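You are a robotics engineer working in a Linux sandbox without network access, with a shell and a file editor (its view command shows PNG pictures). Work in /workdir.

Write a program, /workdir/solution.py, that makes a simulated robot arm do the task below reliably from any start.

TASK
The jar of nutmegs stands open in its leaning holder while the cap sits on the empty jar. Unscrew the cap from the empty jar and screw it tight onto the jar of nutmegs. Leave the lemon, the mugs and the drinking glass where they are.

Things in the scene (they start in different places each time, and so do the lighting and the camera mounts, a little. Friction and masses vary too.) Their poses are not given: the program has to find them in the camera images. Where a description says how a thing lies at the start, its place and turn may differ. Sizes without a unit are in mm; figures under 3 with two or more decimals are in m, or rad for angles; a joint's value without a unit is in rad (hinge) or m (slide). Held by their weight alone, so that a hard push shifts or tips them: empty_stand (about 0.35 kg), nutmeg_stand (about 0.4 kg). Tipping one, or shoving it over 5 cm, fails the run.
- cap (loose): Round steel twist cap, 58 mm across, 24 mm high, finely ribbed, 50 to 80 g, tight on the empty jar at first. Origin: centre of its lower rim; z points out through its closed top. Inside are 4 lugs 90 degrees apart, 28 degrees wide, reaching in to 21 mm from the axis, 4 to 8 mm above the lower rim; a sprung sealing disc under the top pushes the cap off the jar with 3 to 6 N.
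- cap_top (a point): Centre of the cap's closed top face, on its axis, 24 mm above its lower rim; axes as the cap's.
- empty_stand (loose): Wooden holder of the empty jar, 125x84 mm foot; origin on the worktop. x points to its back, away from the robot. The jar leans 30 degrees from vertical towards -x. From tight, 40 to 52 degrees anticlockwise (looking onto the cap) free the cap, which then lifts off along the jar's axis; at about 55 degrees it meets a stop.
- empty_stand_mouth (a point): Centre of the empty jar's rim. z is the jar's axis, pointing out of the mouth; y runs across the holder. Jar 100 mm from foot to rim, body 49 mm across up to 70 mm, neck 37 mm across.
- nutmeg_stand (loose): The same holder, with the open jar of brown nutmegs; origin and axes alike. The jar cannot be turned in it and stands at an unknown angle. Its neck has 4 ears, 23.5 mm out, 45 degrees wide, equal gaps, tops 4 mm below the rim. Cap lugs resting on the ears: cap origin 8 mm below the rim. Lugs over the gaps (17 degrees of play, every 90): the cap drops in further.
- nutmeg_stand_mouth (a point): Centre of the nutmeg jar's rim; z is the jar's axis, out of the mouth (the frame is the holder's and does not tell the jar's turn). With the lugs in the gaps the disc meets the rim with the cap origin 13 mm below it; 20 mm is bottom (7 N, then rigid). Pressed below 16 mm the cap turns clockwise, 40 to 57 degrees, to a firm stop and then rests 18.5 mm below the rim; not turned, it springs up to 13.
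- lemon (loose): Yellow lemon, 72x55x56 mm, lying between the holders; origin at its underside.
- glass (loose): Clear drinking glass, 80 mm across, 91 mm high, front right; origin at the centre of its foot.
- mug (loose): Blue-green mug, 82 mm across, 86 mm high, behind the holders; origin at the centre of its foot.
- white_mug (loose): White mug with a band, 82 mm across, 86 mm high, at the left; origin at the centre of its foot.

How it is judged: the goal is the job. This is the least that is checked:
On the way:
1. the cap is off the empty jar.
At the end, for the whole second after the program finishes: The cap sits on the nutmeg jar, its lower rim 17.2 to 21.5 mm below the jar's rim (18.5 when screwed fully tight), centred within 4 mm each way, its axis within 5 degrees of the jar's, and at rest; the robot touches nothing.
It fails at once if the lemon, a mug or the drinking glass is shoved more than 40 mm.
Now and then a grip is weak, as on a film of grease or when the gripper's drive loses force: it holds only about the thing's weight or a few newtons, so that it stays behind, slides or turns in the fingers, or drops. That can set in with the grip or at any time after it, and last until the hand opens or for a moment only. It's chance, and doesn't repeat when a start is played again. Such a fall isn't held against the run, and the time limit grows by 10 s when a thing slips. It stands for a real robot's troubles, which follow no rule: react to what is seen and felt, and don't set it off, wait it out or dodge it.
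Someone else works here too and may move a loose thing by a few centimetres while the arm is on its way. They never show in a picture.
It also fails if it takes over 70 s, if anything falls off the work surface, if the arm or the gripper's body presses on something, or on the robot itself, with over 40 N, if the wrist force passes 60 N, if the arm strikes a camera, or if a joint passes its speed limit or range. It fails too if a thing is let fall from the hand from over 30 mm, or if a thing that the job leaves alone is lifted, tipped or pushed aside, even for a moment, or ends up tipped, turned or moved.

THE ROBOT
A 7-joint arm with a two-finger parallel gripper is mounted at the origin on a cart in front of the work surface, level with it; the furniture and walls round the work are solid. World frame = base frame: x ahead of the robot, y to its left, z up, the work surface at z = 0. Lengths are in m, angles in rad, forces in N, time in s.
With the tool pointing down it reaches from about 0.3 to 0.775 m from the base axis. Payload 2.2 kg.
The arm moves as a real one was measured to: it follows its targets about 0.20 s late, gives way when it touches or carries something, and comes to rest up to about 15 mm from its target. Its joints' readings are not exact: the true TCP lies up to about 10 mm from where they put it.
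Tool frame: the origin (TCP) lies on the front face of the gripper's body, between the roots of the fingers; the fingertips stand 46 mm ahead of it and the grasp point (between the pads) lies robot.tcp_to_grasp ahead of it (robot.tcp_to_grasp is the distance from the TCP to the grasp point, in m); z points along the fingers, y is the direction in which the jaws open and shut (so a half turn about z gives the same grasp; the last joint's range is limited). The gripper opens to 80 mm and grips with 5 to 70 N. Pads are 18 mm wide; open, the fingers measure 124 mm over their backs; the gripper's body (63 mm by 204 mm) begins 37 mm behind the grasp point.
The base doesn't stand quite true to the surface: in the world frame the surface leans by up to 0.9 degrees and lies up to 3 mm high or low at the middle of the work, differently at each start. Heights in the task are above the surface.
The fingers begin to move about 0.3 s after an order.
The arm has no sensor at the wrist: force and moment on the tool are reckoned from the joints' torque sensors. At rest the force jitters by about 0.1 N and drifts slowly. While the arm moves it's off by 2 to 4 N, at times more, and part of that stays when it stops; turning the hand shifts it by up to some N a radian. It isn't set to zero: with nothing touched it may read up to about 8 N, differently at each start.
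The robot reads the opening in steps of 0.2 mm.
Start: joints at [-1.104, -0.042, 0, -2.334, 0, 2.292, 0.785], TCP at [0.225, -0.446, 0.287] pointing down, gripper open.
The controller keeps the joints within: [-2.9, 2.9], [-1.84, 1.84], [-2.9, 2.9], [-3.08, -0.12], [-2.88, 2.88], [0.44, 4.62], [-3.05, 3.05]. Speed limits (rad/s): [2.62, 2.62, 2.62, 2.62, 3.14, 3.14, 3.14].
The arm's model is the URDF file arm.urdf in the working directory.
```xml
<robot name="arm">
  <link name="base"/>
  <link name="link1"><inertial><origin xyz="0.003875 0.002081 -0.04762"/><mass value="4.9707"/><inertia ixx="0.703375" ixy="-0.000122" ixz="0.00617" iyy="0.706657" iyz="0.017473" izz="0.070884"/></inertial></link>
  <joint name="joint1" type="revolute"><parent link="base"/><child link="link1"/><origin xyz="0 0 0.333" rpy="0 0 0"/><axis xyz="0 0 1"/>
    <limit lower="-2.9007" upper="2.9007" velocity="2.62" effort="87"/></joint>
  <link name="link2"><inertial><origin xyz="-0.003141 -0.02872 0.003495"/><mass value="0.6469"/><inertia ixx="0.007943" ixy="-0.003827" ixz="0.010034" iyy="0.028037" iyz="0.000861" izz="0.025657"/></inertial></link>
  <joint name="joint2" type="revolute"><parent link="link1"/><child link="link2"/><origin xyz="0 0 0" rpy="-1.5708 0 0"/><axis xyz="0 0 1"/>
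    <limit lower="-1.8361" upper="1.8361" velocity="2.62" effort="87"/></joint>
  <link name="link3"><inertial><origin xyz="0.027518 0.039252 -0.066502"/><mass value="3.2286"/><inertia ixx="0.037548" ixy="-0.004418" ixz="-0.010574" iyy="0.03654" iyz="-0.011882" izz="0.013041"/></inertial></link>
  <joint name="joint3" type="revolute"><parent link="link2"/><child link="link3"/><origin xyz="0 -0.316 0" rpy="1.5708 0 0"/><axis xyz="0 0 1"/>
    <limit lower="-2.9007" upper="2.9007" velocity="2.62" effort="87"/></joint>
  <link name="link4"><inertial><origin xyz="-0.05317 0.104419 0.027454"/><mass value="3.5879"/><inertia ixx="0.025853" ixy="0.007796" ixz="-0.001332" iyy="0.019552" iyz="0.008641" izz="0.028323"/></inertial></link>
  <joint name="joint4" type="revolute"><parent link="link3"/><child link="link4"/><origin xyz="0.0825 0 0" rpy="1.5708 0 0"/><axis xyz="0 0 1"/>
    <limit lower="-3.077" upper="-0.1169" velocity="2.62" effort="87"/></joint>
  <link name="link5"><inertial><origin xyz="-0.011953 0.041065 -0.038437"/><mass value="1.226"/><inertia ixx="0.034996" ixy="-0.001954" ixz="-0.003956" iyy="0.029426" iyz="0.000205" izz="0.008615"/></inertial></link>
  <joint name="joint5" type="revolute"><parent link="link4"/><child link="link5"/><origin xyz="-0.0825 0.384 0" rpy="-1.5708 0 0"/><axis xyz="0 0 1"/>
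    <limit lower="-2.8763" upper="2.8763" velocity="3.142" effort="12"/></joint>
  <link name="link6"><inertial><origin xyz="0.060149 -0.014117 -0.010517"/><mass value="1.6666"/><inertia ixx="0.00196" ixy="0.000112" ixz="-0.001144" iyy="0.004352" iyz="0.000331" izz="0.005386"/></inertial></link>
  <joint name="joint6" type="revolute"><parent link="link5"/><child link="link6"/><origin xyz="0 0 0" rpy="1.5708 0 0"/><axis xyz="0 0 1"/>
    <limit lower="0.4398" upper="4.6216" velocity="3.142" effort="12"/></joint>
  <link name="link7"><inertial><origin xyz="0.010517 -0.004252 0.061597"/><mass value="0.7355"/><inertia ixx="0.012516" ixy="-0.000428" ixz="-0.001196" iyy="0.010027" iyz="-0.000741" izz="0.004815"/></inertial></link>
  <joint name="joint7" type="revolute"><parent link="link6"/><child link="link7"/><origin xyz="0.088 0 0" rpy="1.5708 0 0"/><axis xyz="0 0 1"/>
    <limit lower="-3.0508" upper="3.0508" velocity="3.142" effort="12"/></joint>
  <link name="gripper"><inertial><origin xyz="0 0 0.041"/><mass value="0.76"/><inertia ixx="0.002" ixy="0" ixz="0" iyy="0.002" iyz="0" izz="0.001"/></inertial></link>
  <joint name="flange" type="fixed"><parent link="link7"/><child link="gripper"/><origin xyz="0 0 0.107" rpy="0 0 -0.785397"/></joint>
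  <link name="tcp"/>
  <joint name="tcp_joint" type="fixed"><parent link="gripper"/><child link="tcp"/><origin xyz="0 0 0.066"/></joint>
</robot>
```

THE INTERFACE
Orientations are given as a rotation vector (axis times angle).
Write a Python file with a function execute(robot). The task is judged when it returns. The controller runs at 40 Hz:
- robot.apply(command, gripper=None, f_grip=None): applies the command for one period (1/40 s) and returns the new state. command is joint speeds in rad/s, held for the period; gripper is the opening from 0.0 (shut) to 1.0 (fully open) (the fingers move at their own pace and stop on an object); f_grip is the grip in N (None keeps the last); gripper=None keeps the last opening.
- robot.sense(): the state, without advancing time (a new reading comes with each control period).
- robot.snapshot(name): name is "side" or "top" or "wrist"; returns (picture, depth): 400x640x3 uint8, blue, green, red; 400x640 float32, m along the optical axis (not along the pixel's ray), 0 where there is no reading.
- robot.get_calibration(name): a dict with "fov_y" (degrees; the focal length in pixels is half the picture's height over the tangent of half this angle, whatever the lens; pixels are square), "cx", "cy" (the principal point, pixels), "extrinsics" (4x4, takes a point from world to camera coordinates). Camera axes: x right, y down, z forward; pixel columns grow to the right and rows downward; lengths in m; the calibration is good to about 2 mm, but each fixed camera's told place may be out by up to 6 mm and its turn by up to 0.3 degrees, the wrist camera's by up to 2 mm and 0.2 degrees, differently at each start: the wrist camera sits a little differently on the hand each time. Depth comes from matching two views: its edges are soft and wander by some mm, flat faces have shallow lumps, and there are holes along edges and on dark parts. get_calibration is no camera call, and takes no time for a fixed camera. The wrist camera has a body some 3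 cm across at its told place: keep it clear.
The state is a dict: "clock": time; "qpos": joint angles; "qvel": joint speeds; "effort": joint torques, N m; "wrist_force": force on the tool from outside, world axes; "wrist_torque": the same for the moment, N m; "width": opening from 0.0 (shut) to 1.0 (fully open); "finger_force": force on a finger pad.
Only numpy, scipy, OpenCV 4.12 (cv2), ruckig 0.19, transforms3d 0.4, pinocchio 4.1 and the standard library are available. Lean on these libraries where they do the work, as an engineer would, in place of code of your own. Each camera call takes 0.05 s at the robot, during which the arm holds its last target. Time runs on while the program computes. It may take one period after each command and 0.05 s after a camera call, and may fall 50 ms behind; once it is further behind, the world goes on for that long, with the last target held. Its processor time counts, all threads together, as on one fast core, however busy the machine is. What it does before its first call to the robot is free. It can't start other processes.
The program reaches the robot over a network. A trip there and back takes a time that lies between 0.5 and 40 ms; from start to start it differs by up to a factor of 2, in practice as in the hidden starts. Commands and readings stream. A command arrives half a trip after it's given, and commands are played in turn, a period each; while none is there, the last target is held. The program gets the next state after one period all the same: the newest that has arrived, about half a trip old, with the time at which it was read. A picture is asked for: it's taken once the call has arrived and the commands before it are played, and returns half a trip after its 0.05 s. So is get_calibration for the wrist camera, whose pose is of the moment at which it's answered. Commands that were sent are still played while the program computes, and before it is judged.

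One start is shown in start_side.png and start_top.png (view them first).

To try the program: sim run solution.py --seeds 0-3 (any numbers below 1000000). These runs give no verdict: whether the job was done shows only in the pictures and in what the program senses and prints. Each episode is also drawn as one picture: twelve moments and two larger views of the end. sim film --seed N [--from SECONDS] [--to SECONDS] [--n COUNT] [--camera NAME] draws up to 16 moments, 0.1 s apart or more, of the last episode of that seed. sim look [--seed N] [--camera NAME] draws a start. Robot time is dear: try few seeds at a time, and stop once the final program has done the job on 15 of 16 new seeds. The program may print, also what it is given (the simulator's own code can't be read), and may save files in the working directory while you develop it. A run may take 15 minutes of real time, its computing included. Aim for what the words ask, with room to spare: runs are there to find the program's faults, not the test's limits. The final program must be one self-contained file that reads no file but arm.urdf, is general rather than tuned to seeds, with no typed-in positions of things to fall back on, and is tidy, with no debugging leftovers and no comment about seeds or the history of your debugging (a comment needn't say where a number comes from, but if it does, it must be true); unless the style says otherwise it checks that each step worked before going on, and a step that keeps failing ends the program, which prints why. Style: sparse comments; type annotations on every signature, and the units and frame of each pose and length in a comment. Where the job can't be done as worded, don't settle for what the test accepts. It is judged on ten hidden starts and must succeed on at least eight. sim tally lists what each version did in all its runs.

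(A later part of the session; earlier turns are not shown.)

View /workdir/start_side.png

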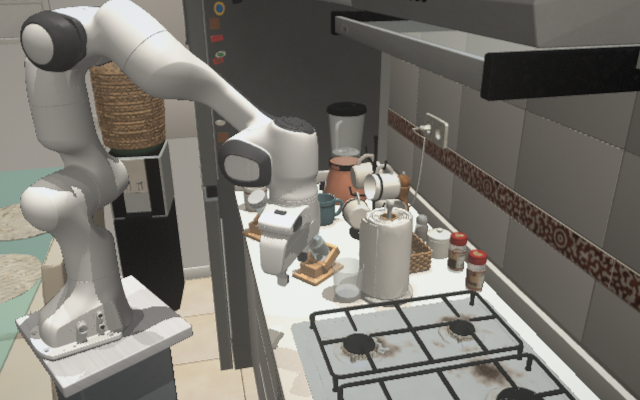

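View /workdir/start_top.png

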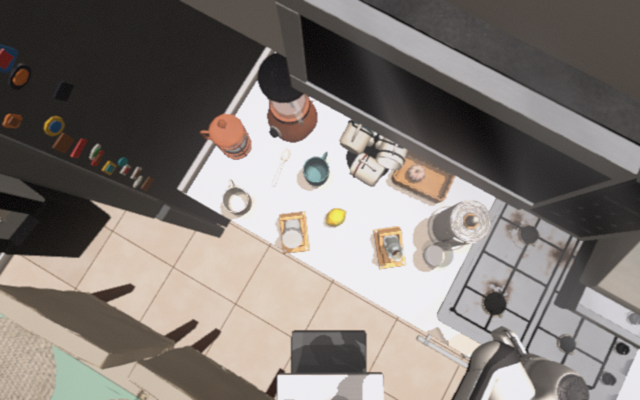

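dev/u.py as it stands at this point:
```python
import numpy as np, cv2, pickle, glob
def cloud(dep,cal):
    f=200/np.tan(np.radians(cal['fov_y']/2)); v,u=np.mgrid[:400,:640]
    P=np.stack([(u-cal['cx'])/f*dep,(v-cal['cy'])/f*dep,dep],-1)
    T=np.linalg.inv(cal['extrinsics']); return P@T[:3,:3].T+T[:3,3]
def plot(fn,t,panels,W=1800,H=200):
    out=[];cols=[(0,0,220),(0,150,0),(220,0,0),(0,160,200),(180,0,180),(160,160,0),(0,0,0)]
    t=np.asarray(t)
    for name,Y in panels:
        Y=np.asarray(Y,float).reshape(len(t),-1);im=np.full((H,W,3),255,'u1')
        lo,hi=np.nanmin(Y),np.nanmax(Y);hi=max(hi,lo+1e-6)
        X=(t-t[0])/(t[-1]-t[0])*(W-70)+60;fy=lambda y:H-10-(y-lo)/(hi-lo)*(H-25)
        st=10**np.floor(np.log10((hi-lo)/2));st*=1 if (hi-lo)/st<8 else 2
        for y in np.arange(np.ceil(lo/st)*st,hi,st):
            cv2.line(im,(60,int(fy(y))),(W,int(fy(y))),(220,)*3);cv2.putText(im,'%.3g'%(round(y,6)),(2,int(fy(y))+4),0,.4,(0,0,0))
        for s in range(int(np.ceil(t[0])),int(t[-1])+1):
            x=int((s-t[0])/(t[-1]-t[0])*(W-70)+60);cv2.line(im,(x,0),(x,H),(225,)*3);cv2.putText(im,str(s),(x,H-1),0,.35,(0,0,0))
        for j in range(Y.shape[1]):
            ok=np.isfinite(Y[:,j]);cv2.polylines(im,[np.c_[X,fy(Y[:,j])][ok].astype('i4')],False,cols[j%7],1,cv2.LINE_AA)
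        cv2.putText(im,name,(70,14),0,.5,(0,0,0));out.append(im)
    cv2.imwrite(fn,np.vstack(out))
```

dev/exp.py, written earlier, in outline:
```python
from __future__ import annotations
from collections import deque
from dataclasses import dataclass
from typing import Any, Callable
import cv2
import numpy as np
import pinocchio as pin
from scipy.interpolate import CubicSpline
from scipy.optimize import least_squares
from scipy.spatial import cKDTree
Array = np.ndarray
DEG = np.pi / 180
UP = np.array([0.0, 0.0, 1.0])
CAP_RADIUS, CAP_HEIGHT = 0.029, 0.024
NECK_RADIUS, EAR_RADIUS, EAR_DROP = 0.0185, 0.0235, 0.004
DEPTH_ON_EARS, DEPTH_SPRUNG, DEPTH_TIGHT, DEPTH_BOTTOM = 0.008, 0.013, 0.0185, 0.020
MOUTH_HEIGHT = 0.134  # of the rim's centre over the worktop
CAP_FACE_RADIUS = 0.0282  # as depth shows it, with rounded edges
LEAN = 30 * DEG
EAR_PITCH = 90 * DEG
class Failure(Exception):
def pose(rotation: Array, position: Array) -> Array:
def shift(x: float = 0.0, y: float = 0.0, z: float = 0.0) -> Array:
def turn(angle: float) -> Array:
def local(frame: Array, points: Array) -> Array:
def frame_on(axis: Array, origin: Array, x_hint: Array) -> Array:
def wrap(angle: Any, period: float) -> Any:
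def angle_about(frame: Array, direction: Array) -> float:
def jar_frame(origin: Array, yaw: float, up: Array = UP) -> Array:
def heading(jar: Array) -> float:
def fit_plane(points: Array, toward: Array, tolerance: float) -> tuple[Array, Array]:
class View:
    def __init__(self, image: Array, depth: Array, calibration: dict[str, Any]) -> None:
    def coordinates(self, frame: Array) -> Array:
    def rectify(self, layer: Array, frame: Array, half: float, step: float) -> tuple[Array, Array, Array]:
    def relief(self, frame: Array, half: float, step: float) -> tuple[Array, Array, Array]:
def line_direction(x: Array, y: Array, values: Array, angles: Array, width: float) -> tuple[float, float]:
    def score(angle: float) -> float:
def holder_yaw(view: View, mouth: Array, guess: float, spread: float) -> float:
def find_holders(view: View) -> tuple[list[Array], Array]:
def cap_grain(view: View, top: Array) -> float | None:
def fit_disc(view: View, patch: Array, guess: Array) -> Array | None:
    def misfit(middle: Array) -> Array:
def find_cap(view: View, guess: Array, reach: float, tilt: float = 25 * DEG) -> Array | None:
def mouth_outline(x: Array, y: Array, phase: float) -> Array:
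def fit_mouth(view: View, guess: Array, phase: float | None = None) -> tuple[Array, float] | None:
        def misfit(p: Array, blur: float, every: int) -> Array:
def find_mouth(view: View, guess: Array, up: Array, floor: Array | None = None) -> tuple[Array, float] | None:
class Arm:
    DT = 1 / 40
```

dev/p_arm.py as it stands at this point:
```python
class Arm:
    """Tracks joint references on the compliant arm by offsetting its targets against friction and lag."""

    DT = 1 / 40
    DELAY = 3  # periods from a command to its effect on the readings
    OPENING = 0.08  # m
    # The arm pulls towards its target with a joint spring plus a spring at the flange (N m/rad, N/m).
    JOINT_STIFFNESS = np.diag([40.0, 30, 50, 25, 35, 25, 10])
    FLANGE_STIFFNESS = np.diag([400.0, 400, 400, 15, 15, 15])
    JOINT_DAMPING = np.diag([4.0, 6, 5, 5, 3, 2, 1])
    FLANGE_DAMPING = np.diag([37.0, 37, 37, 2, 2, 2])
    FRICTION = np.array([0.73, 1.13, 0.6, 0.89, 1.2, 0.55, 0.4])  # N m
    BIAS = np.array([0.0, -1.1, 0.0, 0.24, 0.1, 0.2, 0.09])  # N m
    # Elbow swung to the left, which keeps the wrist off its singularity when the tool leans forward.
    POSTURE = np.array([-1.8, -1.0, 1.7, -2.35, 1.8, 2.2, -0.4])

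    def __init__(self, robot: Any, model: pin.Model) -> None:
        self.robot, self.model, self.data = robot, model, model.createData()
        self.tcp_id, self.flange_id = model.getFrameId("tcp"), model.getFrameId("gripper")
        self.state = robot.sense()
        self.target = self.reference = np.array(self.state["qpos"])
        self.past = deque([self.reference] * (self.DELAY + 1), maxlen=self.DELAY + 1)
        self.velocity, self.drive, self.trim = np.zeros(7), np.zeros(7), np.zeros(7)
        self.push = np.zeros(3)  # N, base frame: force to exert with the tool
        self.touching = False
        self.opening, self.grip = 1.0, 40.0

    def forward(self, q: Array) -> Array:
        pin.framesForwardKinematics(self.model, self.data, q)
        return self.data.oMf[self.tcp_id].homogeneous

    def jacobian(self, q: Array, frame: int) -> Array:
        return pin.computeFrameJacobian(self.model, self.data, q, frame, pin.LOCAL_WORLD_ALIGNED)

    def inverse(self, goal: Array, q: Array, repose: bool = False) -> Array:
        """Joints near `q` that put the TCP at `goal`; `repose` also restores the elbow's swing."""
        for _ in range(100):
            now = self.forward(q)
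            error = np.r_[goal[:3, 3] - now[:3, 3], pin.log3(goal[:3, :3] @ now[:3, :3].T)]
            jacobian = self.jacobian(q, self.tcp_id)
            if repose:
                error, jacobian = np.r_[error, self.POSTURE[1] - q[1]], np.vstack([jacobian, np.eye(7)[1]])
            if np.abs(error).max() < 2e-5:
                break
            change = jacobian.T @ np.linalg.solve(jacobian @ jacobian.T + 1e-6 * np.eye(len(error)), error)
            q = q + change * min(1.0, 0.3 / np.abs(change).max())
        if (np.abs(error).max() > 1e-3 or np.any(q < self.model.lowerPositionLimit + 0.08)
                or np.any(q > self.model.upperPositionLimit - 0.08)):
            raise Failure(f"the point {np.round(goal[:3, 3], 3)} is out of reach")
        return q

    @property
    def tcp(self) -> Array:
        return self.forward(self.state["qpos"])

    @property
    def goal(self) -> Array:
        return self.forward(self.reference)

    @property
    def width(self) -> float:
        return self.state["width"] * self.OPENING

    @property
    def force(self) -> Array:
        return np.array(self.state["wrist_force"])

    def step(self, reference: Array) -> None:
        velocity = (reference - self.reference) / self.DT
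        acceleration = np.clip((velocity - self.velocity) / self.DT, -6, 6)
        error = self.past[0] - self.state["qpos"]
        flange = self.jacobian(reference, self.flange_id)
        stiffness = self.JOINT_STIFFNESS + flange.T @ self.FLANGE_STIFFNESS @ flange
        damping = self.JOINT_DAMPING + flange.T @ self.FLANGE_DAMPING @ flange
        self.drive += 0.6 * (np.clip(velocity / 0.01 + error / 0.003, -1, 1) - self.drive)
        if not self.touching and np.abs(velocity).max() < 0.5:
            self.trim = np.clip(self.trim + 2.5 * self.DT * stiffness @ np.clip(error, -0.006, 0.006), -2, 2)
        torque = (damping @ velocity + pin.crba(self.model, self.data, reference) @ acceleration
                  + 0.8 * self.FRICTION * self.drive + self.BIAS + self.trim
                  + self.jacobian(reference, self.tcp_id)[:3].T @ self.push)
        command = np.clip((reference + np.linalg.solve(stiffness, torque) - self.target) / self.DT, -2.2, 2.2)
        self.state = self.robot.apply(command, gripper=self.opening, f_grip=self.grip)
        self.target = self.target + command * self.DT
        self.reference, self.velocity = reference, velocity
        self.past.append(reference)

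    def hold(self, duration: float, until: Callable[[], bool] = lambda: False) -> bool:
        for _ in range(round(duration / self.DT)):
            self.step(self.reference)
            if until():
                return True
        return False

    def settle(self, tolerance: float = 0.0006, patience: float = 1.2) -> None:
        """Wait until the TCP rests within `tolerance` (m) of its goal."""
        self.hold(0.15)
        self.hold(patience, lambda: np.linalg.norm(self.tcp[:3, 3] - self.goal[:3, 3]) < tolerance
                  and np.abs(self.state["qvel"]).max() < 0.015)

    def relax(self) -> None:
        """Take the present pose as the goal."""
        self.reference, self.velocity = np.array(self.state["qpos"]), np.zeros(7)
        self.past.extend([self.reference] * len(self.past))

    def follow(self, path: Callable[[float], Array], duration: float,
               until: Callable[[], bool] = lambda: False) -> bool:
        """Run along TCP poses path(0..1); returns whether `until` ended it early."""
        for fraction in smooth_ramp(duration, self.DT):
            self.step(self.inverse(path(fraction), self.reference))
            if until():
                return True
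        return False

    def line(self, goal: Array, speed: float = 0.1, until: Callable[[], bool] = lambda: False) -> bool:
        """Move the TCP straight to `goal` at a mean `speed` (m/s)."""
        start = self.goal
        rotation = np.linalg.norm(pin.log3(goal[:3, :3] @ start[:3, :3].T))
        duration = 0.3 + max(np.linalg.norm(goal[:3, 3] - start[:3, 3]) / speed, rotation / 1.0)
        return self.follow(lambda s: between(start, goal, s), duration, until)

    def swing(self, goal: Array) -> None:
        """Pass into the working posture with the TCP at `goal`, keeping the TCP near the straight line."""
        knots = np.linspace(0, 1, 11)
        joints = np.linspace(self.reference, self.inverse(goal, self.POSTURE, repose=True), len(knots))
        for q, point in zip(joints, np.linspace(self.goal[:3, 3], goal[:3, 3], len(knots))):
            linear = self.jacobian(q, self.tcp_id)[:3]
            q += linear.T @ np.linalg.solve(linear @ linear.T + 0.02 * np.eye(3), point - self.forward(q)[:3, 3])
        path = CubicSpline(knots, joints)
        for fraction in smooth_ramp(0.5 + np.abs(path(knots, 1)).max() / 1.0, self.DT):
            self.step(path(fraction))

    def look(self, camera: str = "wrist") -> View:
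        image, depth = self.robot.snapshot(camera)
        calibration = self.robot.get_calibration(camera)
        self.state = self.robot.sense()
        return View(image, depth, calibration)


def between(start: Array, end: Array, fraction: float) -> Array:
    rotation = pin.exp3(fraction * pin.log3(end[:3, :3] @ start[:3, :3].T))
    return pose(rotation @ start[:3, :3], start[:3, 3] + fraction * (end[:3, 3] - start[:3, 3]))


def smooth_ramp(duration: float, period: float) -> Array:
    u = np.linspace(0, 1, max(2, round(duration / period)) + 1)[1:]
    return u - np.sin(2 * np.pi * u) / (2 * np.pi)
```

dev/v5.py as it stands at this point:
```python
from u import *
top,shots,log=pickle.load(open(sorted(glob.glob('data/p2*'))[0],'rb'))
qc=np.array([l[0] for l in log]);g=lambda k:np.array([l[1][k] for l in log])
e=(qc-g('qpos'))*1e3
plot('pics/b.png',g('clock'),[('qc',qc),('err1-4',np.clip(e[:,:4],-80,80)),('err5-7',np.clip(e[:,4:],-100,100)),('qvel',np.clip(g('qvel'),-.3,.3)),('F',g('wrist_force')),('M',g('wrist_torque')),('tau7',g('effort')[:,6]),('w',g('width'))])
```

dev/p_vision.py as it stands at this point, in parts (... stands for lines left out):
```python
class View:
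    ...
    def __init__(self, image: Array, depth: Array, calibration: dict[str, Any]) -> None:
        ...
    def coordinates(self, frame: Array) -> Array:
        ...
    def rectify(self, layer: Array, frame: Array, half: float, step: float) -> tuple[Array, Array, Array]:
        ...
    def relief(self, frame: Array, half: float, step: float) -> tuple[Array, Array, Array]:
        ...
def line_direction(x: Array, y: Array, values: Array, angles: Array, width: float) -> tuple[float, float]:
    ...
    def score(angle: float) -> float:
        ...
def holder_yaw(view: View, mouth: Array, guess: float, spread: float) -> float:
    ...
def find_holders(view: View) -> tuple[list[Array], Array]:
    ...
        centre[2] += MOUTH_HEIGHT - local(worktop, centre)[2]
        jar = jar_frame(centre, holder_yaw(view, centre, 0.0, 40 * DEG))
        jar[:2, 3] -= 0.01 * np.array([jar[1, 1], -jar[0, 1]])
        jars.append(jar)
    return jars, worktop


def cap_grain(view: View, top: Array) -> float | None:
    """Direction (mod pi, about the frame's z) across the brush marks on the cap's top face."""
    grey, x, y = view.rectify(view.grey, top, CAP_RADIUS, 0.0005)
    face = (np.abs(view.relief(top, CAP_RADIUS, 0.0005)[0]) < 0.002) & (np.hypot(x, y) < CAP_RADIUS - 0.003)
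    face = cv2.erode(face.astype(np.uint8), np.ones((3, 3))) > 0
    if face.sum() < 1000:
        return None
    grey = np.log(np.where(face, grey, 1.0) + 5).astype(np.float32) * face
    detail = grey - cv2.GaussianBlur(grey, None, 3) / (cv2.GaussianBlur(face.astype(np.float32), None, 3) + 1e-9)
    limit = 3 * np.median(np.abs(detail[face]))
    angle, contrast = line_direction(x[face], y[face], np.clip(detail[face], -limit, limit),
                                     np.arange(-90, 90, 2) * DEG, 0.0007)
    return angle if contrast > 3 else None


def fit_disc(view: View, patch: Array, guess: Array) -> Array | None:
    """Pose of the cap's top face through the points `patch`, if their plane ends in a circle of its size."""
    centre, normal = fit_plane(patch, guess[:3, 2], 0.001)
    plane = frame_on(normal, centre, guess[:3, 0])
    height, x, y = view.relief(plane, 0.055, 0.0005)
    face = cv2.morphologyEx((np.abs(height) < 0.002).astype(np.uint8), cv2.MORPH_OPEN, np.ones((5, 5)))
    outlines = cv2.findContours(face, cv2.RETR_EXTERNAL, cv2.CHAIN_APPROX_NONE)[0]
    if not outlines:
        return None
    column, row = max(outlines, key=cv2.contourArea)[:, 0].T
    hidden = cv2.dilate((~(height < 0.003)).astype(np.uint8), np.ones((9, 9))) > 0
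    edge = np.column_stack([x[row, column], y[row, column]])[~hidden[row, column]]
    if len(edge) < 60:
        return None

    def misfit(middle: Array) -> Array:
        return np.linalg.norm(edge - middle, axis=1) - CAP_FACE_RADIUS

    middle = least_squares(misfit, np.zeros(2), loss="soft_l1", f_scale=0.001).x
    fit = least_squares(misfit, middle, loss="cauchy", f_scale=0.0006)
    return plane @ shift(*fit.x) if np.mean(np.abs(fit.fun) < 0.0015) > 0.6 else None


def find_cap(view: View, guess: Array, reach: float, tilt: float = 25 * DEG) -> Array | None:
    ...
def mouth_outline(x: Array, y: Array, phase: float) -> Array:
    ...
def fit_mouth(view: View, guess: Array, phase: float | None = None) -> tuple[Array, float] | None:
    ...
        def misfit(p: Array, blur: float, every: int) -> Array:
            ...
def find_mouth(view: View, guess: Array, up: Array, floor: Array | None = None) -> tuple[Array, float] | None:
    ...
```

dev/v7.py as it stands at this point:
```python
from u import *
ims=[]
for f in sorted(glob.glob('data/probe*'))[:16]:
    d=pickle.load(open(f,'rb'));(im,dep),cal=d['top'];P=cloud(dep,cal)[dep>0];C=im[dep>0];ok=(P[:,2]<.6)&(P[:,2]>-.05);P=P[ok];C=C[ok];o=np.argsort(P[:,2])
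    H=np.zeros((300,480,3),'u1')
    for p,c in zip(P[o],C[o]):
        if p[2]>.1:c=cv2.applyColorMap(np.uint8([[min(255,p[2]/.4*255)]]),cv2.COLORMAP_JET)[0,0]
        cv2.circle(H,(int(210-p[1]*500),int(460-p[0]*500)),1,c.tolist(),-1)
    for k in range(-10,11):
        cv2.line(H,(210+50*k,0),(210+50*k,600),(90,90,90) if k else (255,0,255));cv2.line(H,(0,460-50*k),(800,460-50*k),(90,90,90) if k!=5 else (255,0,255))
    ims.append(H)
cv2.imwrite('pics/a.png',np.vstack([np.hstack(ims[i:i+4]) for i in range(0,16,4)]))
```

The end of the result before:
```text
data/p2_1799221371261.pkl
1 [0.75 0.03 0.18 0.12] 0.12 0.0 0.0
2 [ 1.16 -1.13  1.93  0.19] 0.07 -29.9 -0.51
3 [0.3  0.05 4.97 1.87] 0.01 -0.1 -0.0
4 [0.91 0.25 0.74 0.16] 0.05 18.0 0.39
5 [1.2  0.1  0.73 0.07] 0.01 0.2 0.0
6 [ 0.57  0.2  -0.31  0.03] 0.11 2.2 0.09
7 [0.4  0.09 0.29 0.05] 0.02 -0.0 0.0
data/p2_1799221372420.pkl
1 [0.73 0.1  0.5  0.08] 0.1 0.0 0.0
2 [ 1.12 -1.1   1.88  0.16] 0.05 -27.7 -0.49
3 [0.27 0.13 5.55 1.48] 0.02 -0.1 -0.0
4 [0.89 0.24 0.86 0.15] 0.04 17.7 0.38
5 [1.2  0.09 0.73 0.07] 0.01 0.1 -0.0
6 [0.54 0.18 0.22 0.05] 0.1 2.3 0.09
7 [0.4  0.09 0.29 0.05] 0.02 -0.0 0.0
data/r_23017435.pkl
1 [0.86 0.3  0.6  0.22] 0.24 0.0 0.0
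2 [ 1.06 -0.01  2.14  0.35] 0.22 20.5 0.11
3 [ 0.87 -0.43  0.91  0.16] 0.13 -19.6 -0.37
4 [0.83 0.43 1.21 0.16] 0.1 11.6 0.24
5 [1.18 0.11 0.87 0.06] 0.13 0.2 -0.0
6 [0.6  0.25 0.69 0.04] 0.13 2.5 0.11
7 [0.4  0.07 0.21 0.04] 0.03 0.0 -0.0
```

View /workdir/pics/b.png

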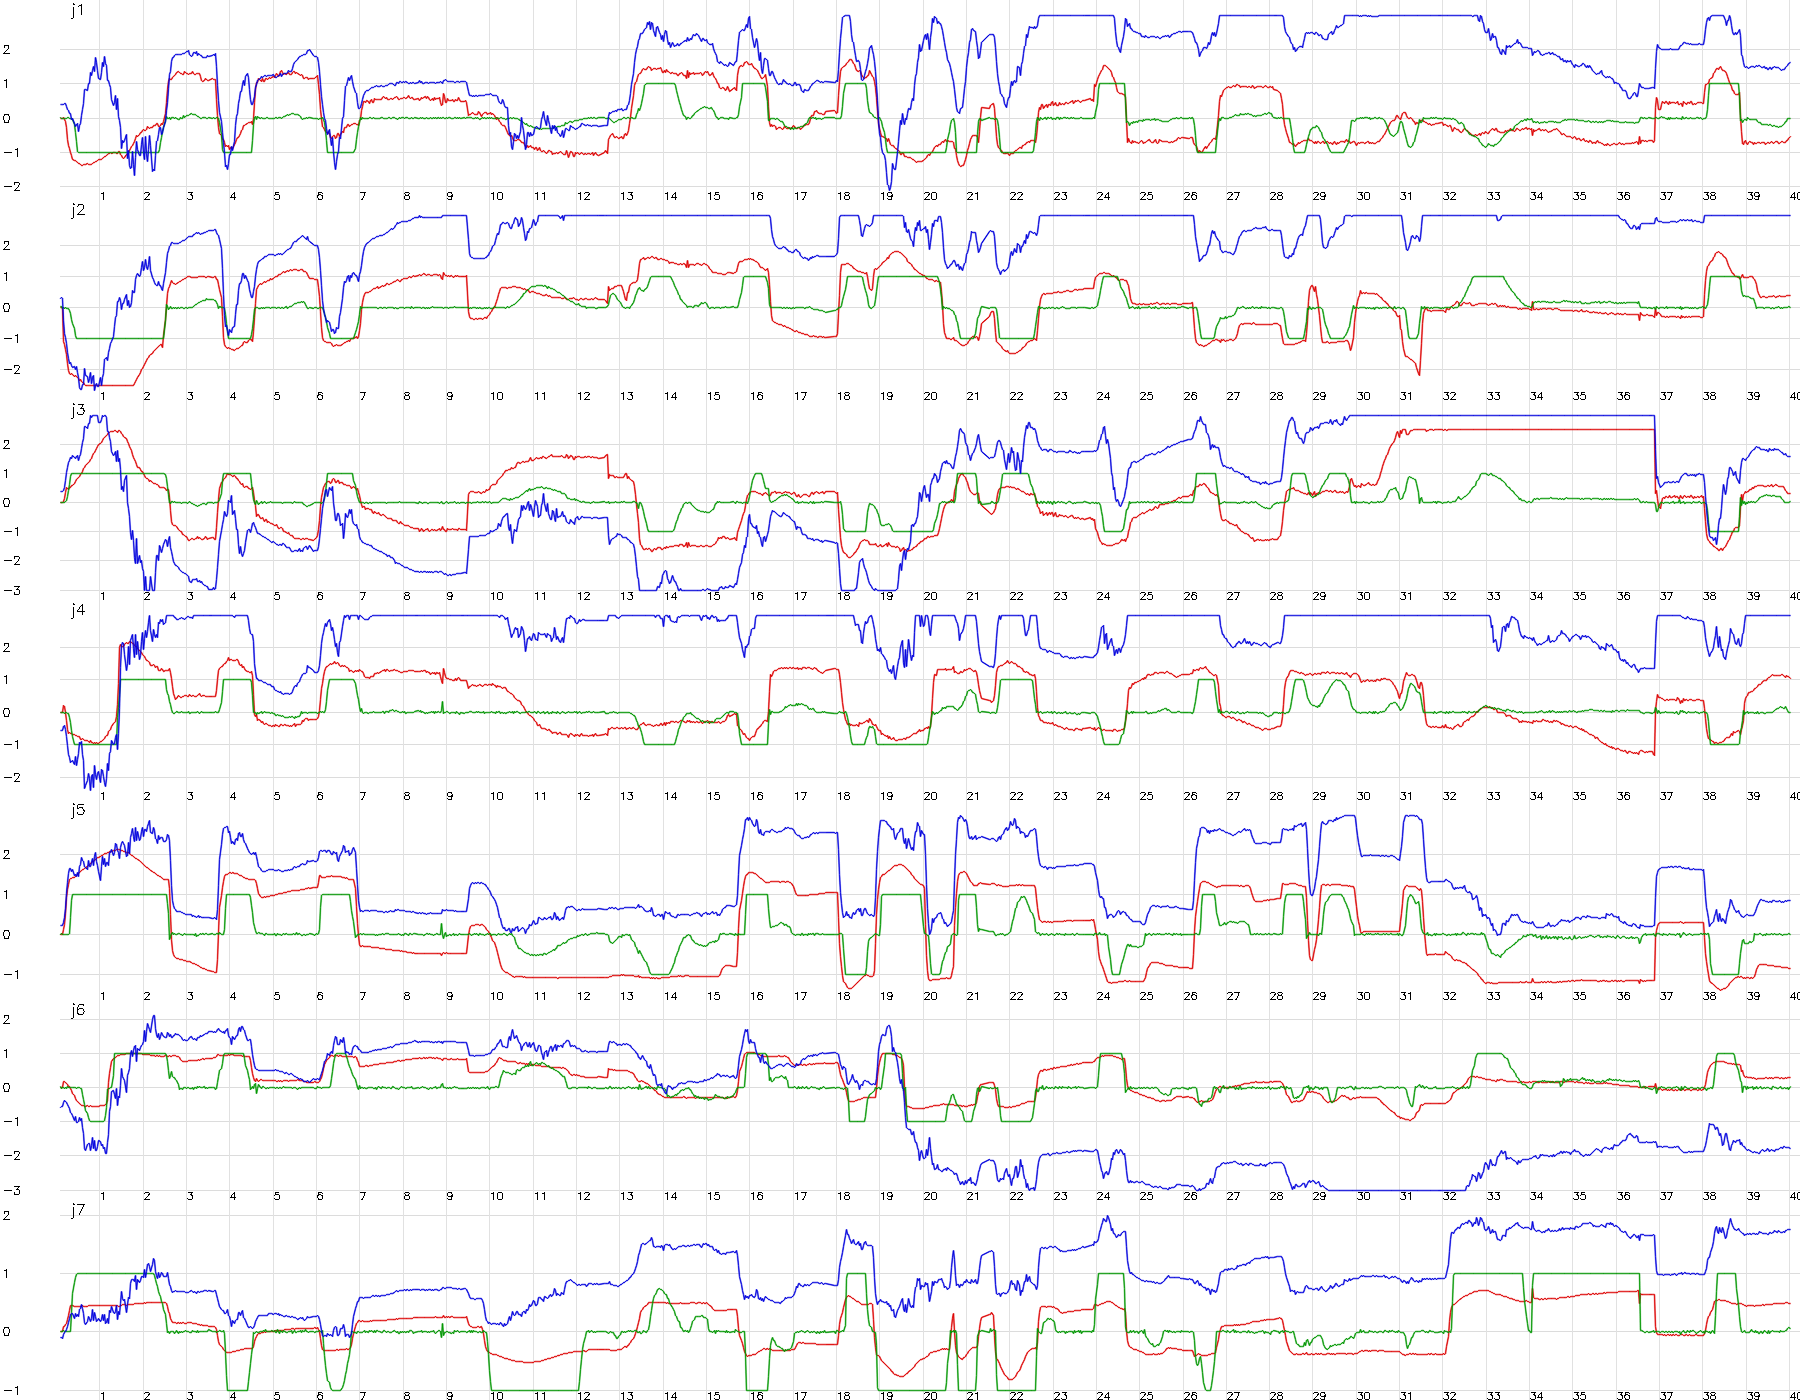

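```bash
cd /workdir; python3 - <<'E'
s=open('dev/p_arm.py').read()
a=s.index('    FRICTION ='); b=s.index('    # Elbow swung')
s=s[:a]+'''    DRY_FRICTION = np.array([0.78, 1.1, 0.85, 0.86, 1.19, 0.56, 0.4])  # N m
    VISCOUS_FRICTION = np.array([0.5, 2.0, 0.9, 0.9, 0.75, 0.5, 0.28])  # N m s/rad
    ROTOR_INERTIA = np.diag([0.15, 0.2, 0.16, 0.16, 0.07, 0.04, 0.05])  # kg m^2
'''+s[b:]
s=s.replace('''        self.velocity, self.drive, self.trim = np.zeros(7), np.zeros(7), np.zeros(7)
''','''        self.sent = deque(self.past, maxlen=self.DELAY + 1)
        self.velocity, self.speed = np.zeros(7), np.zeros(7)  # of the reference, and as last read
        self.drive, self.creep = np.zeros(7), np.zeros(7)  # shares of dry friction being overcome
        self.load = np.zeros(7)  # N m: standing torque on the joints, learnt in free motion
        self.twist = 0.0  # N m: extra torque against the last joint while it turns
''')
a=s.index('        self.drive += 0.6'); b=s.index('        command = np.clip')
s=s[:a]+'''        drag = damping + np.diag(self.VISCOUS_FRICTION)
        inertia = pin.crba(self.model, self.data, reference) + self.ROTOR_INERTIA

        speed = np.array(self.state["qvel"])
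        surplus = (stiffness @ (self.sent[0] - self.state["qpos"]) - drag @ speed - self.load
                   - inertia @ (speed - self.speed) / self.DT - self.DRY_FRICTION * np.sign(speed))
        sliding = (np.abs(speed) > 0.008) & (speed * self.speed > 0) & (np.abs(self.speed) > 0.004)
        self.twist += 0.3 * (surplus[6] * sliding[6] - self.twist)
        if not self.touching:
            self.load += 0.08 * np.clip(surplus, -0.6, 0.6) * sliding
        stuck = (np.abs(speed) < 0.005) & (error * self.creep >= 0) & (not self.touching)
        self.creep = np.where(stuck, self.creep + np.clip(error / 0.002, -1, 1) * 0.8 * self.DT, 0.8 * self.creep)
        self.creep = np.clip(self.creep, -0.5, 0.5)
        self.drive += 0.6 * (np.clip(velocity / 0.008 + error / 0.002, -1, 1) - self.drive)

        torque = (drag @ velocity + inertia @ acceleration + self.DRY_FRICTION * (0.88 * self.drive + self.creep)
                  + self.load + self.jacobian(reference, self.tcp_id)[:3].T @ self.push)
'''+s[b:]
s=s.replace('''        self.reference, self.velocity = reference, velocity
''','''        self.reference, self.velocity, self.speed = reference, velocity, speed
        self.sent.append(self.target)
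''')
open('dev/p_arm.py','w').write(s)
E
cat dev/p_head.py dev/p_vision.py dev/p_arm.py dev/p_exp.py > dev/exp.py; sed -i "s/trim=a.trim/trim=a.load,twist=a.twist/" dev/wrap.py
cat > dev/fake.py <<'E'
from u import *
import sys
from exp import *
np.set_printoptions(precision=2,suppress=True,linewidth=160)
class Fake:
    def __init__(s,delay,seed,fs):
        s.m=pin.buildModelFromUrdf('arm.urdf');s.D=s.m.createData();s.q=np.array([-1.104,-.042,0,-2.334,0,2.292,.785]);s.v=np.zeros(7)
        s.T=[s.q.copy()]*10;s.delay=delay;s.r=np.random.default_rng(seed);s.A=s.r.normal(size=(7,7))*.7;s.ph=s.r.random(7)*6;s.t=0
        s.f=Arm.DRY_FRICTION*(1+fs*s.r.uniform(-1,1,7));s.l=np.zeros(7)
    def sense(s): return dict(qpos=s.q+s.r.normal(size=7)*1e-5,qvel=s.v+s.r.normal(size=7)*1e-3,clock=s.t)
    def apply(s,c,**k):
        s.T=s.T[1:]+[s.T[-1]+c/40];A=Arm;h=.0025
        J=pin.computeFrameJacobian(s.m,s.D,s.q,s.m.getFrameId('gripper'),pin.LOCAL_WORLD_ALIGNED)
        K=A.JOINT_STIFFNESS+J.T@A.FLANGE_STIFFNESS@J;B=A.JOINT_DAMPING+J.T@A.FLANGE_DAMPING@J+np.diag(A.VISCOUS_FRICTION)
        M=pin.crba(s.m,s.D,s.q)+A.ROTOR_INERTIA;W=np.linalg.inv(M+h*B);bias=np.sin(s.A@s.q+s.ph)*np.array([.5,.8,.6,.4,.15,.25,.1])
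        for i in range(10):
            x=9-s.delay-1+(i+1)/10;n=int(x);tg=s.T[n]+(s.T[min(n+1,9)]-s.T[n])*(x-n)
            v=W@(M@s.v+h*(K@(tg-s.q)-bias+s.l))
            for it in range(4):
                for j in range(7):
                    l=min(max(s.l[j]-v[j]/(h*W[j,j]),-s.f[j]),s.f[j]);v+=W[:,j]*h*(l-s.l[j]);s.l[j]=l
            s.v=v;s.q=s.q+h*v
        s.t+=.025;return s.sense()
if __name__=='__main__':
  for seed,(delay,fs) in enumerate(((3,0),(3,.15),(3.5,.1),(4,.1),(2.5,.15))):
    R=Fake(delay,seed,fs);a=Arm(R,R.m);j=jar_frame(np.array([.6,.1,.134]),-.2);out=[];L=[]
    st=a.step
    def step(q): st(q);L.append((R.t,(a.tcp-a.forward(a.past[0]))[:3,3]*1e3,a.load.copy(),a.creep.copy()))
    a.step=step
    a.swing(hand(j,.13,0))
    for T,sp in((hand(j,.13,0),1),(hand(j,.065,0),.1),(hand(j,.024,0,.002),.06),(hand(j,.07,.5,-.05),.1),(hand(j,.07,.5),.1),(hand(j,.07,.5,.002),.1),(hand(j,.05,.5,.002),.05)):
        a.line(T,sp);t=R.t;a.settle();out.append((R.t-t,np.linalg.norm((a.tcp-T)[:3,3])*1e3))
    print(np.array(out).T)
    if seed==1:plot('pics/b.png',[l[0] for l in L],[('e',np.clip([l[1] for l in L],-4,4)),('load',[l[2] for l in L]),('creep',[l[3] for l in L])])
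E
python3 dev/fake.py
```

```bash
cd /workdir; python3 - <<'E'
s=open('dev/p_vision.py').read()
a=s.index('def cap_grain'); b=s.index('def fit_disc')
s=s[:a]+'''def cap_grain(view: View, top: Array) -> float | None:
    """Direction (mod pi, about the frame's z) across the brush marks on the cap's top face."""
    grey, x, y = view.rectify(view.grey, top, CAP_RADIUS, 0.0004)
    face = (np.abs(view.relief(top, CAP_RADIUS, 0.0004)[0]) < 0.002) & (np.hypot(x, y) < CAP_RADIUS - 0.002)
    grey = np.log(np.nan_to_num(grey) + 5)
    shadow_edge = cv2.morphologyEx(cv2.GaussianBlur(grey, None, 1.2), cv2.MORPH_GRADIENT, np.ones((5, 5))) > 0.09
    face = cv2.erode((face & ~shadow_edge).astype(np.float32), np.ones((5, 5)))
    if face.sum() < 1000:
        return None
    detail = (grey - cv2.GaussianBlur(grey * face, None, 2.5) / (cv2.GaussianBlur(face, None, 2.5) + 1e-9))[face > 0]
    limit = 3 * np.median(np.abs(detail))
    angle, contrast = line_direction(x[face > 0], y[face > 0], np.clip(detail, -limit, limit),
                                     np.arange(-90, 90, 1.5) * DEG, 0.0006)
    print("   contrast",round(contrast,1),face.sum(),end=" ")
    return angle if contrast > 3 else None


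'''+s[b:]
open('dev/p_vision.py','w').write(s)
E
cat dev/p_head.py dev/p_vision.py dev/p_arm.py dev/p_exp.py > dev/exp2.py
cat > dev/t4.py <<'E'
from u import *
from exp2 import *
import sys
m=pin.buildModelFromUrdf('arm.urdf');D=m.createData()
def fk(q):pin.framesForwardKinematics(m,D,q);return D.oMf[m.getFrameId('tcp')].homogeneous
np.set_printoptions(precision=2,suppress=True,linewidth=160)
ims=[]
for f in sys.argv[1:]:
  log,shots=pickle.load(open(f,'rb'))
  for n,(im,dep),cal,s in shots[1:]:
    v=View(im,dep,cal);T=fk(s['qpos'])@FLIP
    c=find_cap(v,T@shift(z=-.06),.09)
    if c is None: print('none');continue
    g=cap_grain(v,c);print(round(s['clock'],1),local(T,c[:3,3])*1e3,g and round(g/DEG,1))
    r=np.log(np.nan_to_num(v.rectify(v.grey,c,.035,.0003)[0])+5);r=np.clip(128+(r-cv2.GaussianBlur(r,None,8))*900,0,255).astype('u1');r=cv2.circle(cv2.cvtColor(r,8),(117,117),96,(0,0,255));ims.append(r)
ims+=[ims[0]*0]*(-len(ims)%8)
cv2.imwrite('pics/a.png',np.vstack([np.hstack(ims[i:i+8]) for i in range(0,len(ims),8)]))
E
python3 dev/t4.py data/r_23017435.pkl
```

View /workdir/pics/a.png

View /workdir/pics/b.png

```text
[[0.55 1.35 1.35 1.35 0.18 0.18 0.28]
 [0.56 0.61 0.67 0.77 0.59 0.55 0.58]]
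[[1.35 1.35 1.35 1.35 1.35 1.35 1.35]
 [1.18 0.75 0.65 0.67 0.83 0.86 0.62]]
[[1.35 1.35 0.18 1.35 0.23 1.35 0.18]
 [1.9  1.25 0.56 1.03 0.56 0.73 0.47]]
[[1.35 1.35 1.35 1.35 0.3  1.35 1.35]
 [3.38 0.86 1.15 0.7  0.43 0.64 0.85]]
[[1.   1.35 1.35 1.35 1.35 1.35 1.35]
 [0.6  0.63 0.74 1.24 1.24 0.91 0.62]]
```

```text
   contrast 40.5 12652.0 3.6 [   8.46    5.2  -123.93] 25.1
   contrast 46.5 10729.0 5.9 [ -1.     1.07 -64.89] 25.1
   contrast 20.5 5886.0 8.3 [ -0.03   0.69 -23.57] 25.5
   contrast 18.9 6023.0 9.4 [  0.12  -0.85 -23.57] 25.1
   contrast 27.3 6688.0 12.6 [  0.2   -0.74 -23.55] 25.5
   contrast 26.8 6650.0 15.6 [  0.12  -0.64 -23.58] 25.9
   contrast 22.6 6694.0 17.8 [  0.1   -0.71 -23.56] 25.9
   contrast 27.4 6224.0 21.4 [  0.16  -0.67 -23.55] 25.5
   contrast 51.1 7943.0 23.8 [  0.28  -0.6  -23.54] 25.5
   contrast 36.7 7517.0 26.1 [  0.18  -0.6  -23.55] 25.5
   contrast 41.2 7587.0 28.1 [  0.25  -0.54 -23.53] 25.5
   contrast 41.1 7535.0 31.9 [  0.14  -0.59 -23.51] 25.5
   contrast 27.7 6264.0 36.8 [  0.26  -0.67 -23.49] 25.5
   contrast 60.3 11134.0 40.1 [  0.19  -1.86 -82.4 ] 25.9
```

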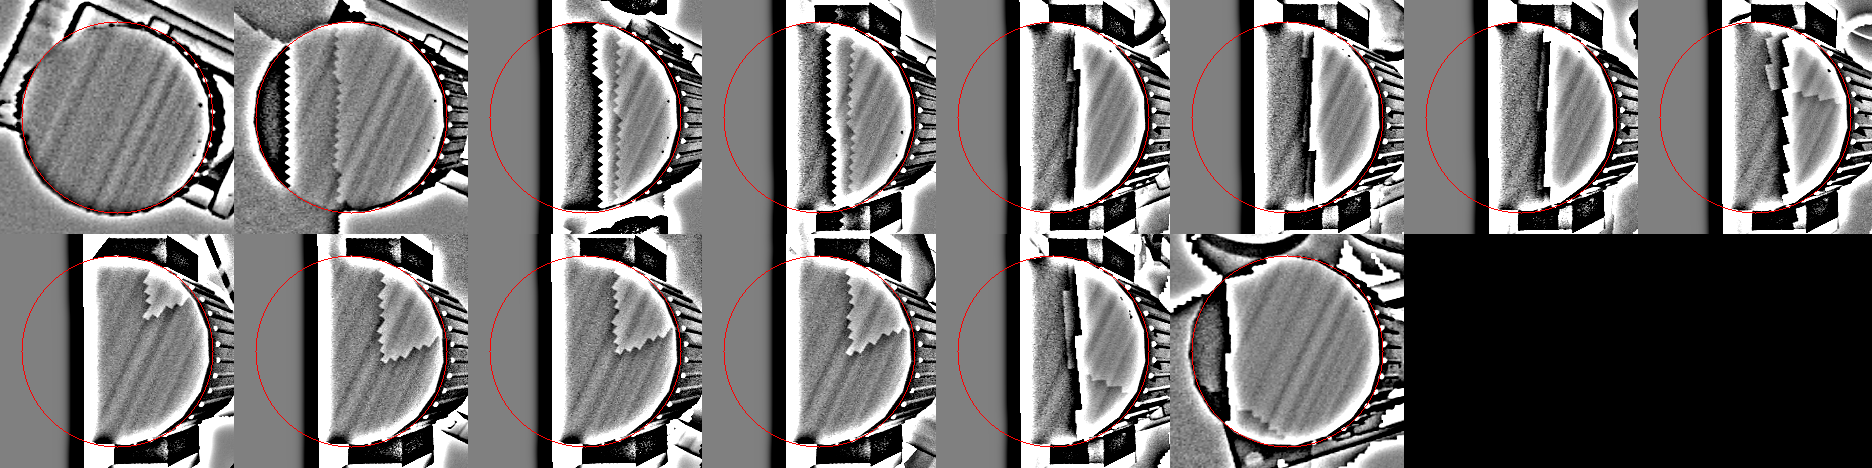

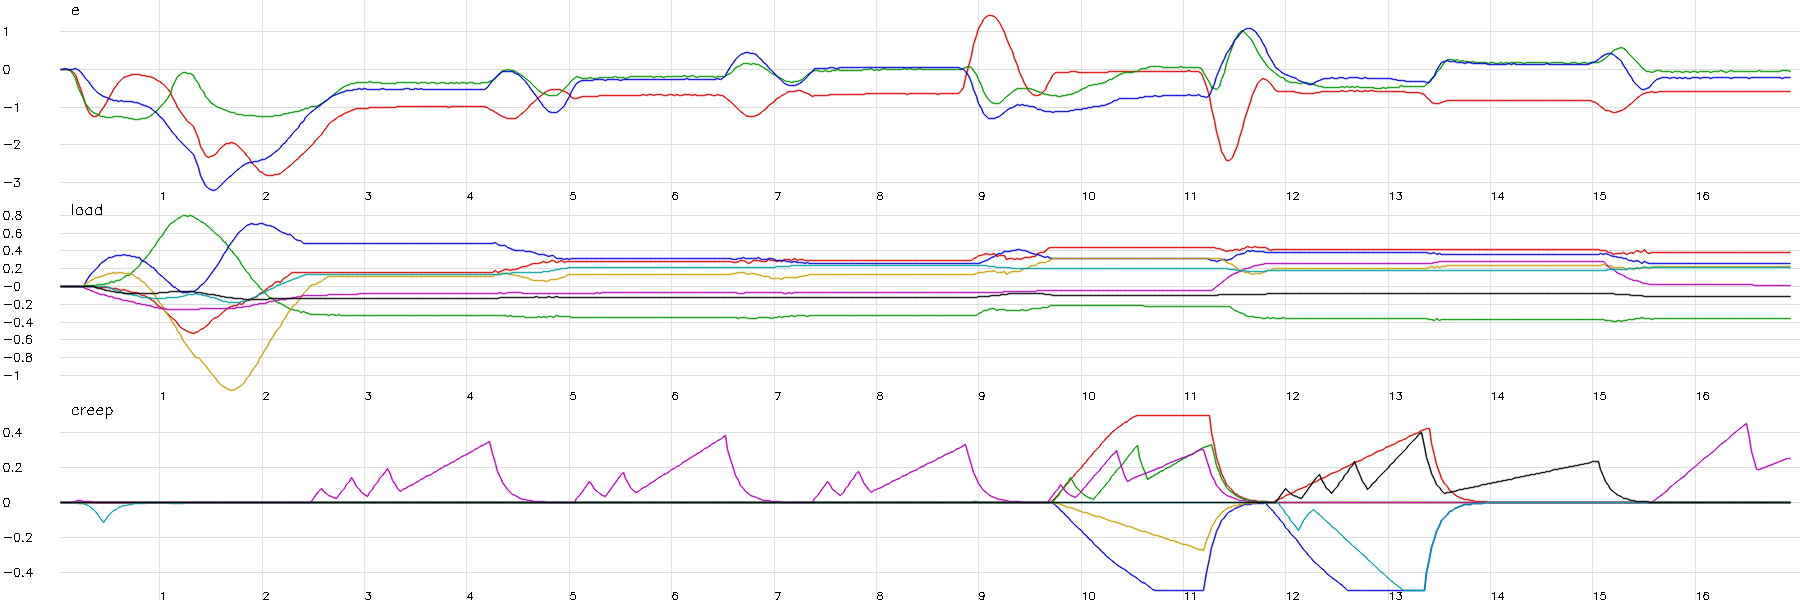

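```bash
cd /workdir; python3 - <<'E'
s=open('dev/p_arm.py').read()
a=s.index('        stuck = '); b=s.index('        torque = (drag')
s=s[:a]+'''        wanted = np.clip(velocity / 0.006 + error / self.E0, -1, 1)
        stuck = (np.abs(speed) < 0.004) & (not self.touching)
        self.creep *= np.where(stuck & (error * self.creep > 0), 1.0, self.DEC)
        self.creep = np.clip(self.creep + stuck * wanted * self.CR * self.DT, -0.5, 0.5)
        self.drive += 0.6 * (wanted - self.drive)

'''+s[b:]
s=s.replace("0.88 * self.drive","self.SH * self.drive").replace("    DELAY = 3","    E0,CR,SH,DEC=.001,1.,.88,.85\n    DELAY = 3")
open('dev/p_arm.py','w').write(s)
E
sed -i '/contrast",round/d' dev/p_vision.py
cat dev/p_head.py dev/p_vision.py dev/p_arm.py dev/p_exp.py > dev/exp.py
cat > dev/tune.py <<'E'
from fake import *
from multiprocessing import Pool
import itertools
def ev(p):
  Arm.E0,Arm.CR,Arm.SH,Arm.DEC=p;O=[]
  for seed,(delay,fs) in enumerate(((3,.05),(3,.15),(3.5,.1),(4,.1))):
    R=Fake(delay,seed,fs);a=Arm(R,R.m);j=jar_frame(np.array([.6,.1,.134]),-.2)
    a.swing(hand(j,.13,0))
    for T,sp in((hand(j,.065,0),.1),(hand(j,.024,0,.002),.06),(hand(j,.07,.5,-.05),.1),(hand(j,.07,.5),.1),(hand(j,.07,.5,.002),.1),(hand(j,.05,.5,.002),.05)):
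        a.line(T,sp);o=[]
        for k in range(3):a.hold(.25);o.append(np.linalg.norm((a.tcp-T)[:3,3])*1e3)
        O.append(o+[abs(R.v).max()*1e3])
  return p,np.mean(O,0),np.max(O,0)
for r in Pool(4).map(ev,list(itertools.product((.0005,.001),(.7,1.5),(.8,.92),(.85,.95)))):print(*r)
E
OMP_NUM_THREADS=1 python3 dev/tune.py
```

```text
(0.0005, 0.7, 0.8, 0.85) [0.99 0.64 0.53 6.39] [ 1.53  1.36  1.1  12.53]
(0.0005, 0.7, 0.8, 0.95) [0.89 0.56 0.41 6.49] [ 1.42  1.23  0.93 17.8 ]
(0.0005, 0.7, 0.92, 0.85) [0.49 0.32 0.2  5.61] [ 0.92  0.87  0.39 34.33]
(0.0005, 0.7, 0.92, 0.95) [0.45 0.31 0.18 5.  ] [ 0.87  0.85  0.45 29.62]
(0.0005, 1.5, 0.8, 0.85) [0.86 0.46 0.32 9.6 ] [ 1.36  1.28  1.05 22.86]
(0.0005, 1.5, 0.8, 0.95) [0.79 0.43 0.36 9.05] [ 1.24  1.42  0.91 29.79]
(0.0005, 1.5, 0.92, 0.85) [ 0.44  0.37  0.31 14.78] [ 0.9   0.88  0.56 33.42]
(0.0005, 1.5, 0.92, 0.95) [ 0.54  0.4   0.33 13.69] [ 1.57  0.69  0.64 40.81]
(0.001, 0.7, 0.8, 0.85) [1.   0.66 0.58 4.84] [ 1.64  1.37  1.15 16.53]
(0.001, 0.7, 0.8, 0.95) [0.97 0.61 0.49 3.98] [ 1.59  1.25  1.01 10.24]
(0.001, 0.7, 0.92, 0.85) [0.6  0.34 0.29 2.67] [1.11 0.8  0.58 9.19]
(0.001, 0.7, 0.92, 0.95) [0.65 0.39 0.3  4.6 ] [ 1.18  0.75  0.57 24.74]
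(0.001, 1.5, 0.8, 0.85) [0.87 0.53 0.32 6.66] [ 1.54  1.52  0.69 15.04]
(0.001, 1.5, 0.8, 0.95) [0.81 0.4  0.3  7.68] [ 1.46  1.31  0.83 29.3 ]
(0.001, 1.5, 0.92, 0.85) [0.59 0.39 0.28 7.87] [ 1.07  0.86  0.61 33.57]
(0.001, 1.5, 0.92, 0.95) [ 0.65  0.47  0.39 10.22] [ 1.03  0.7   0.65 34.9 ]
```

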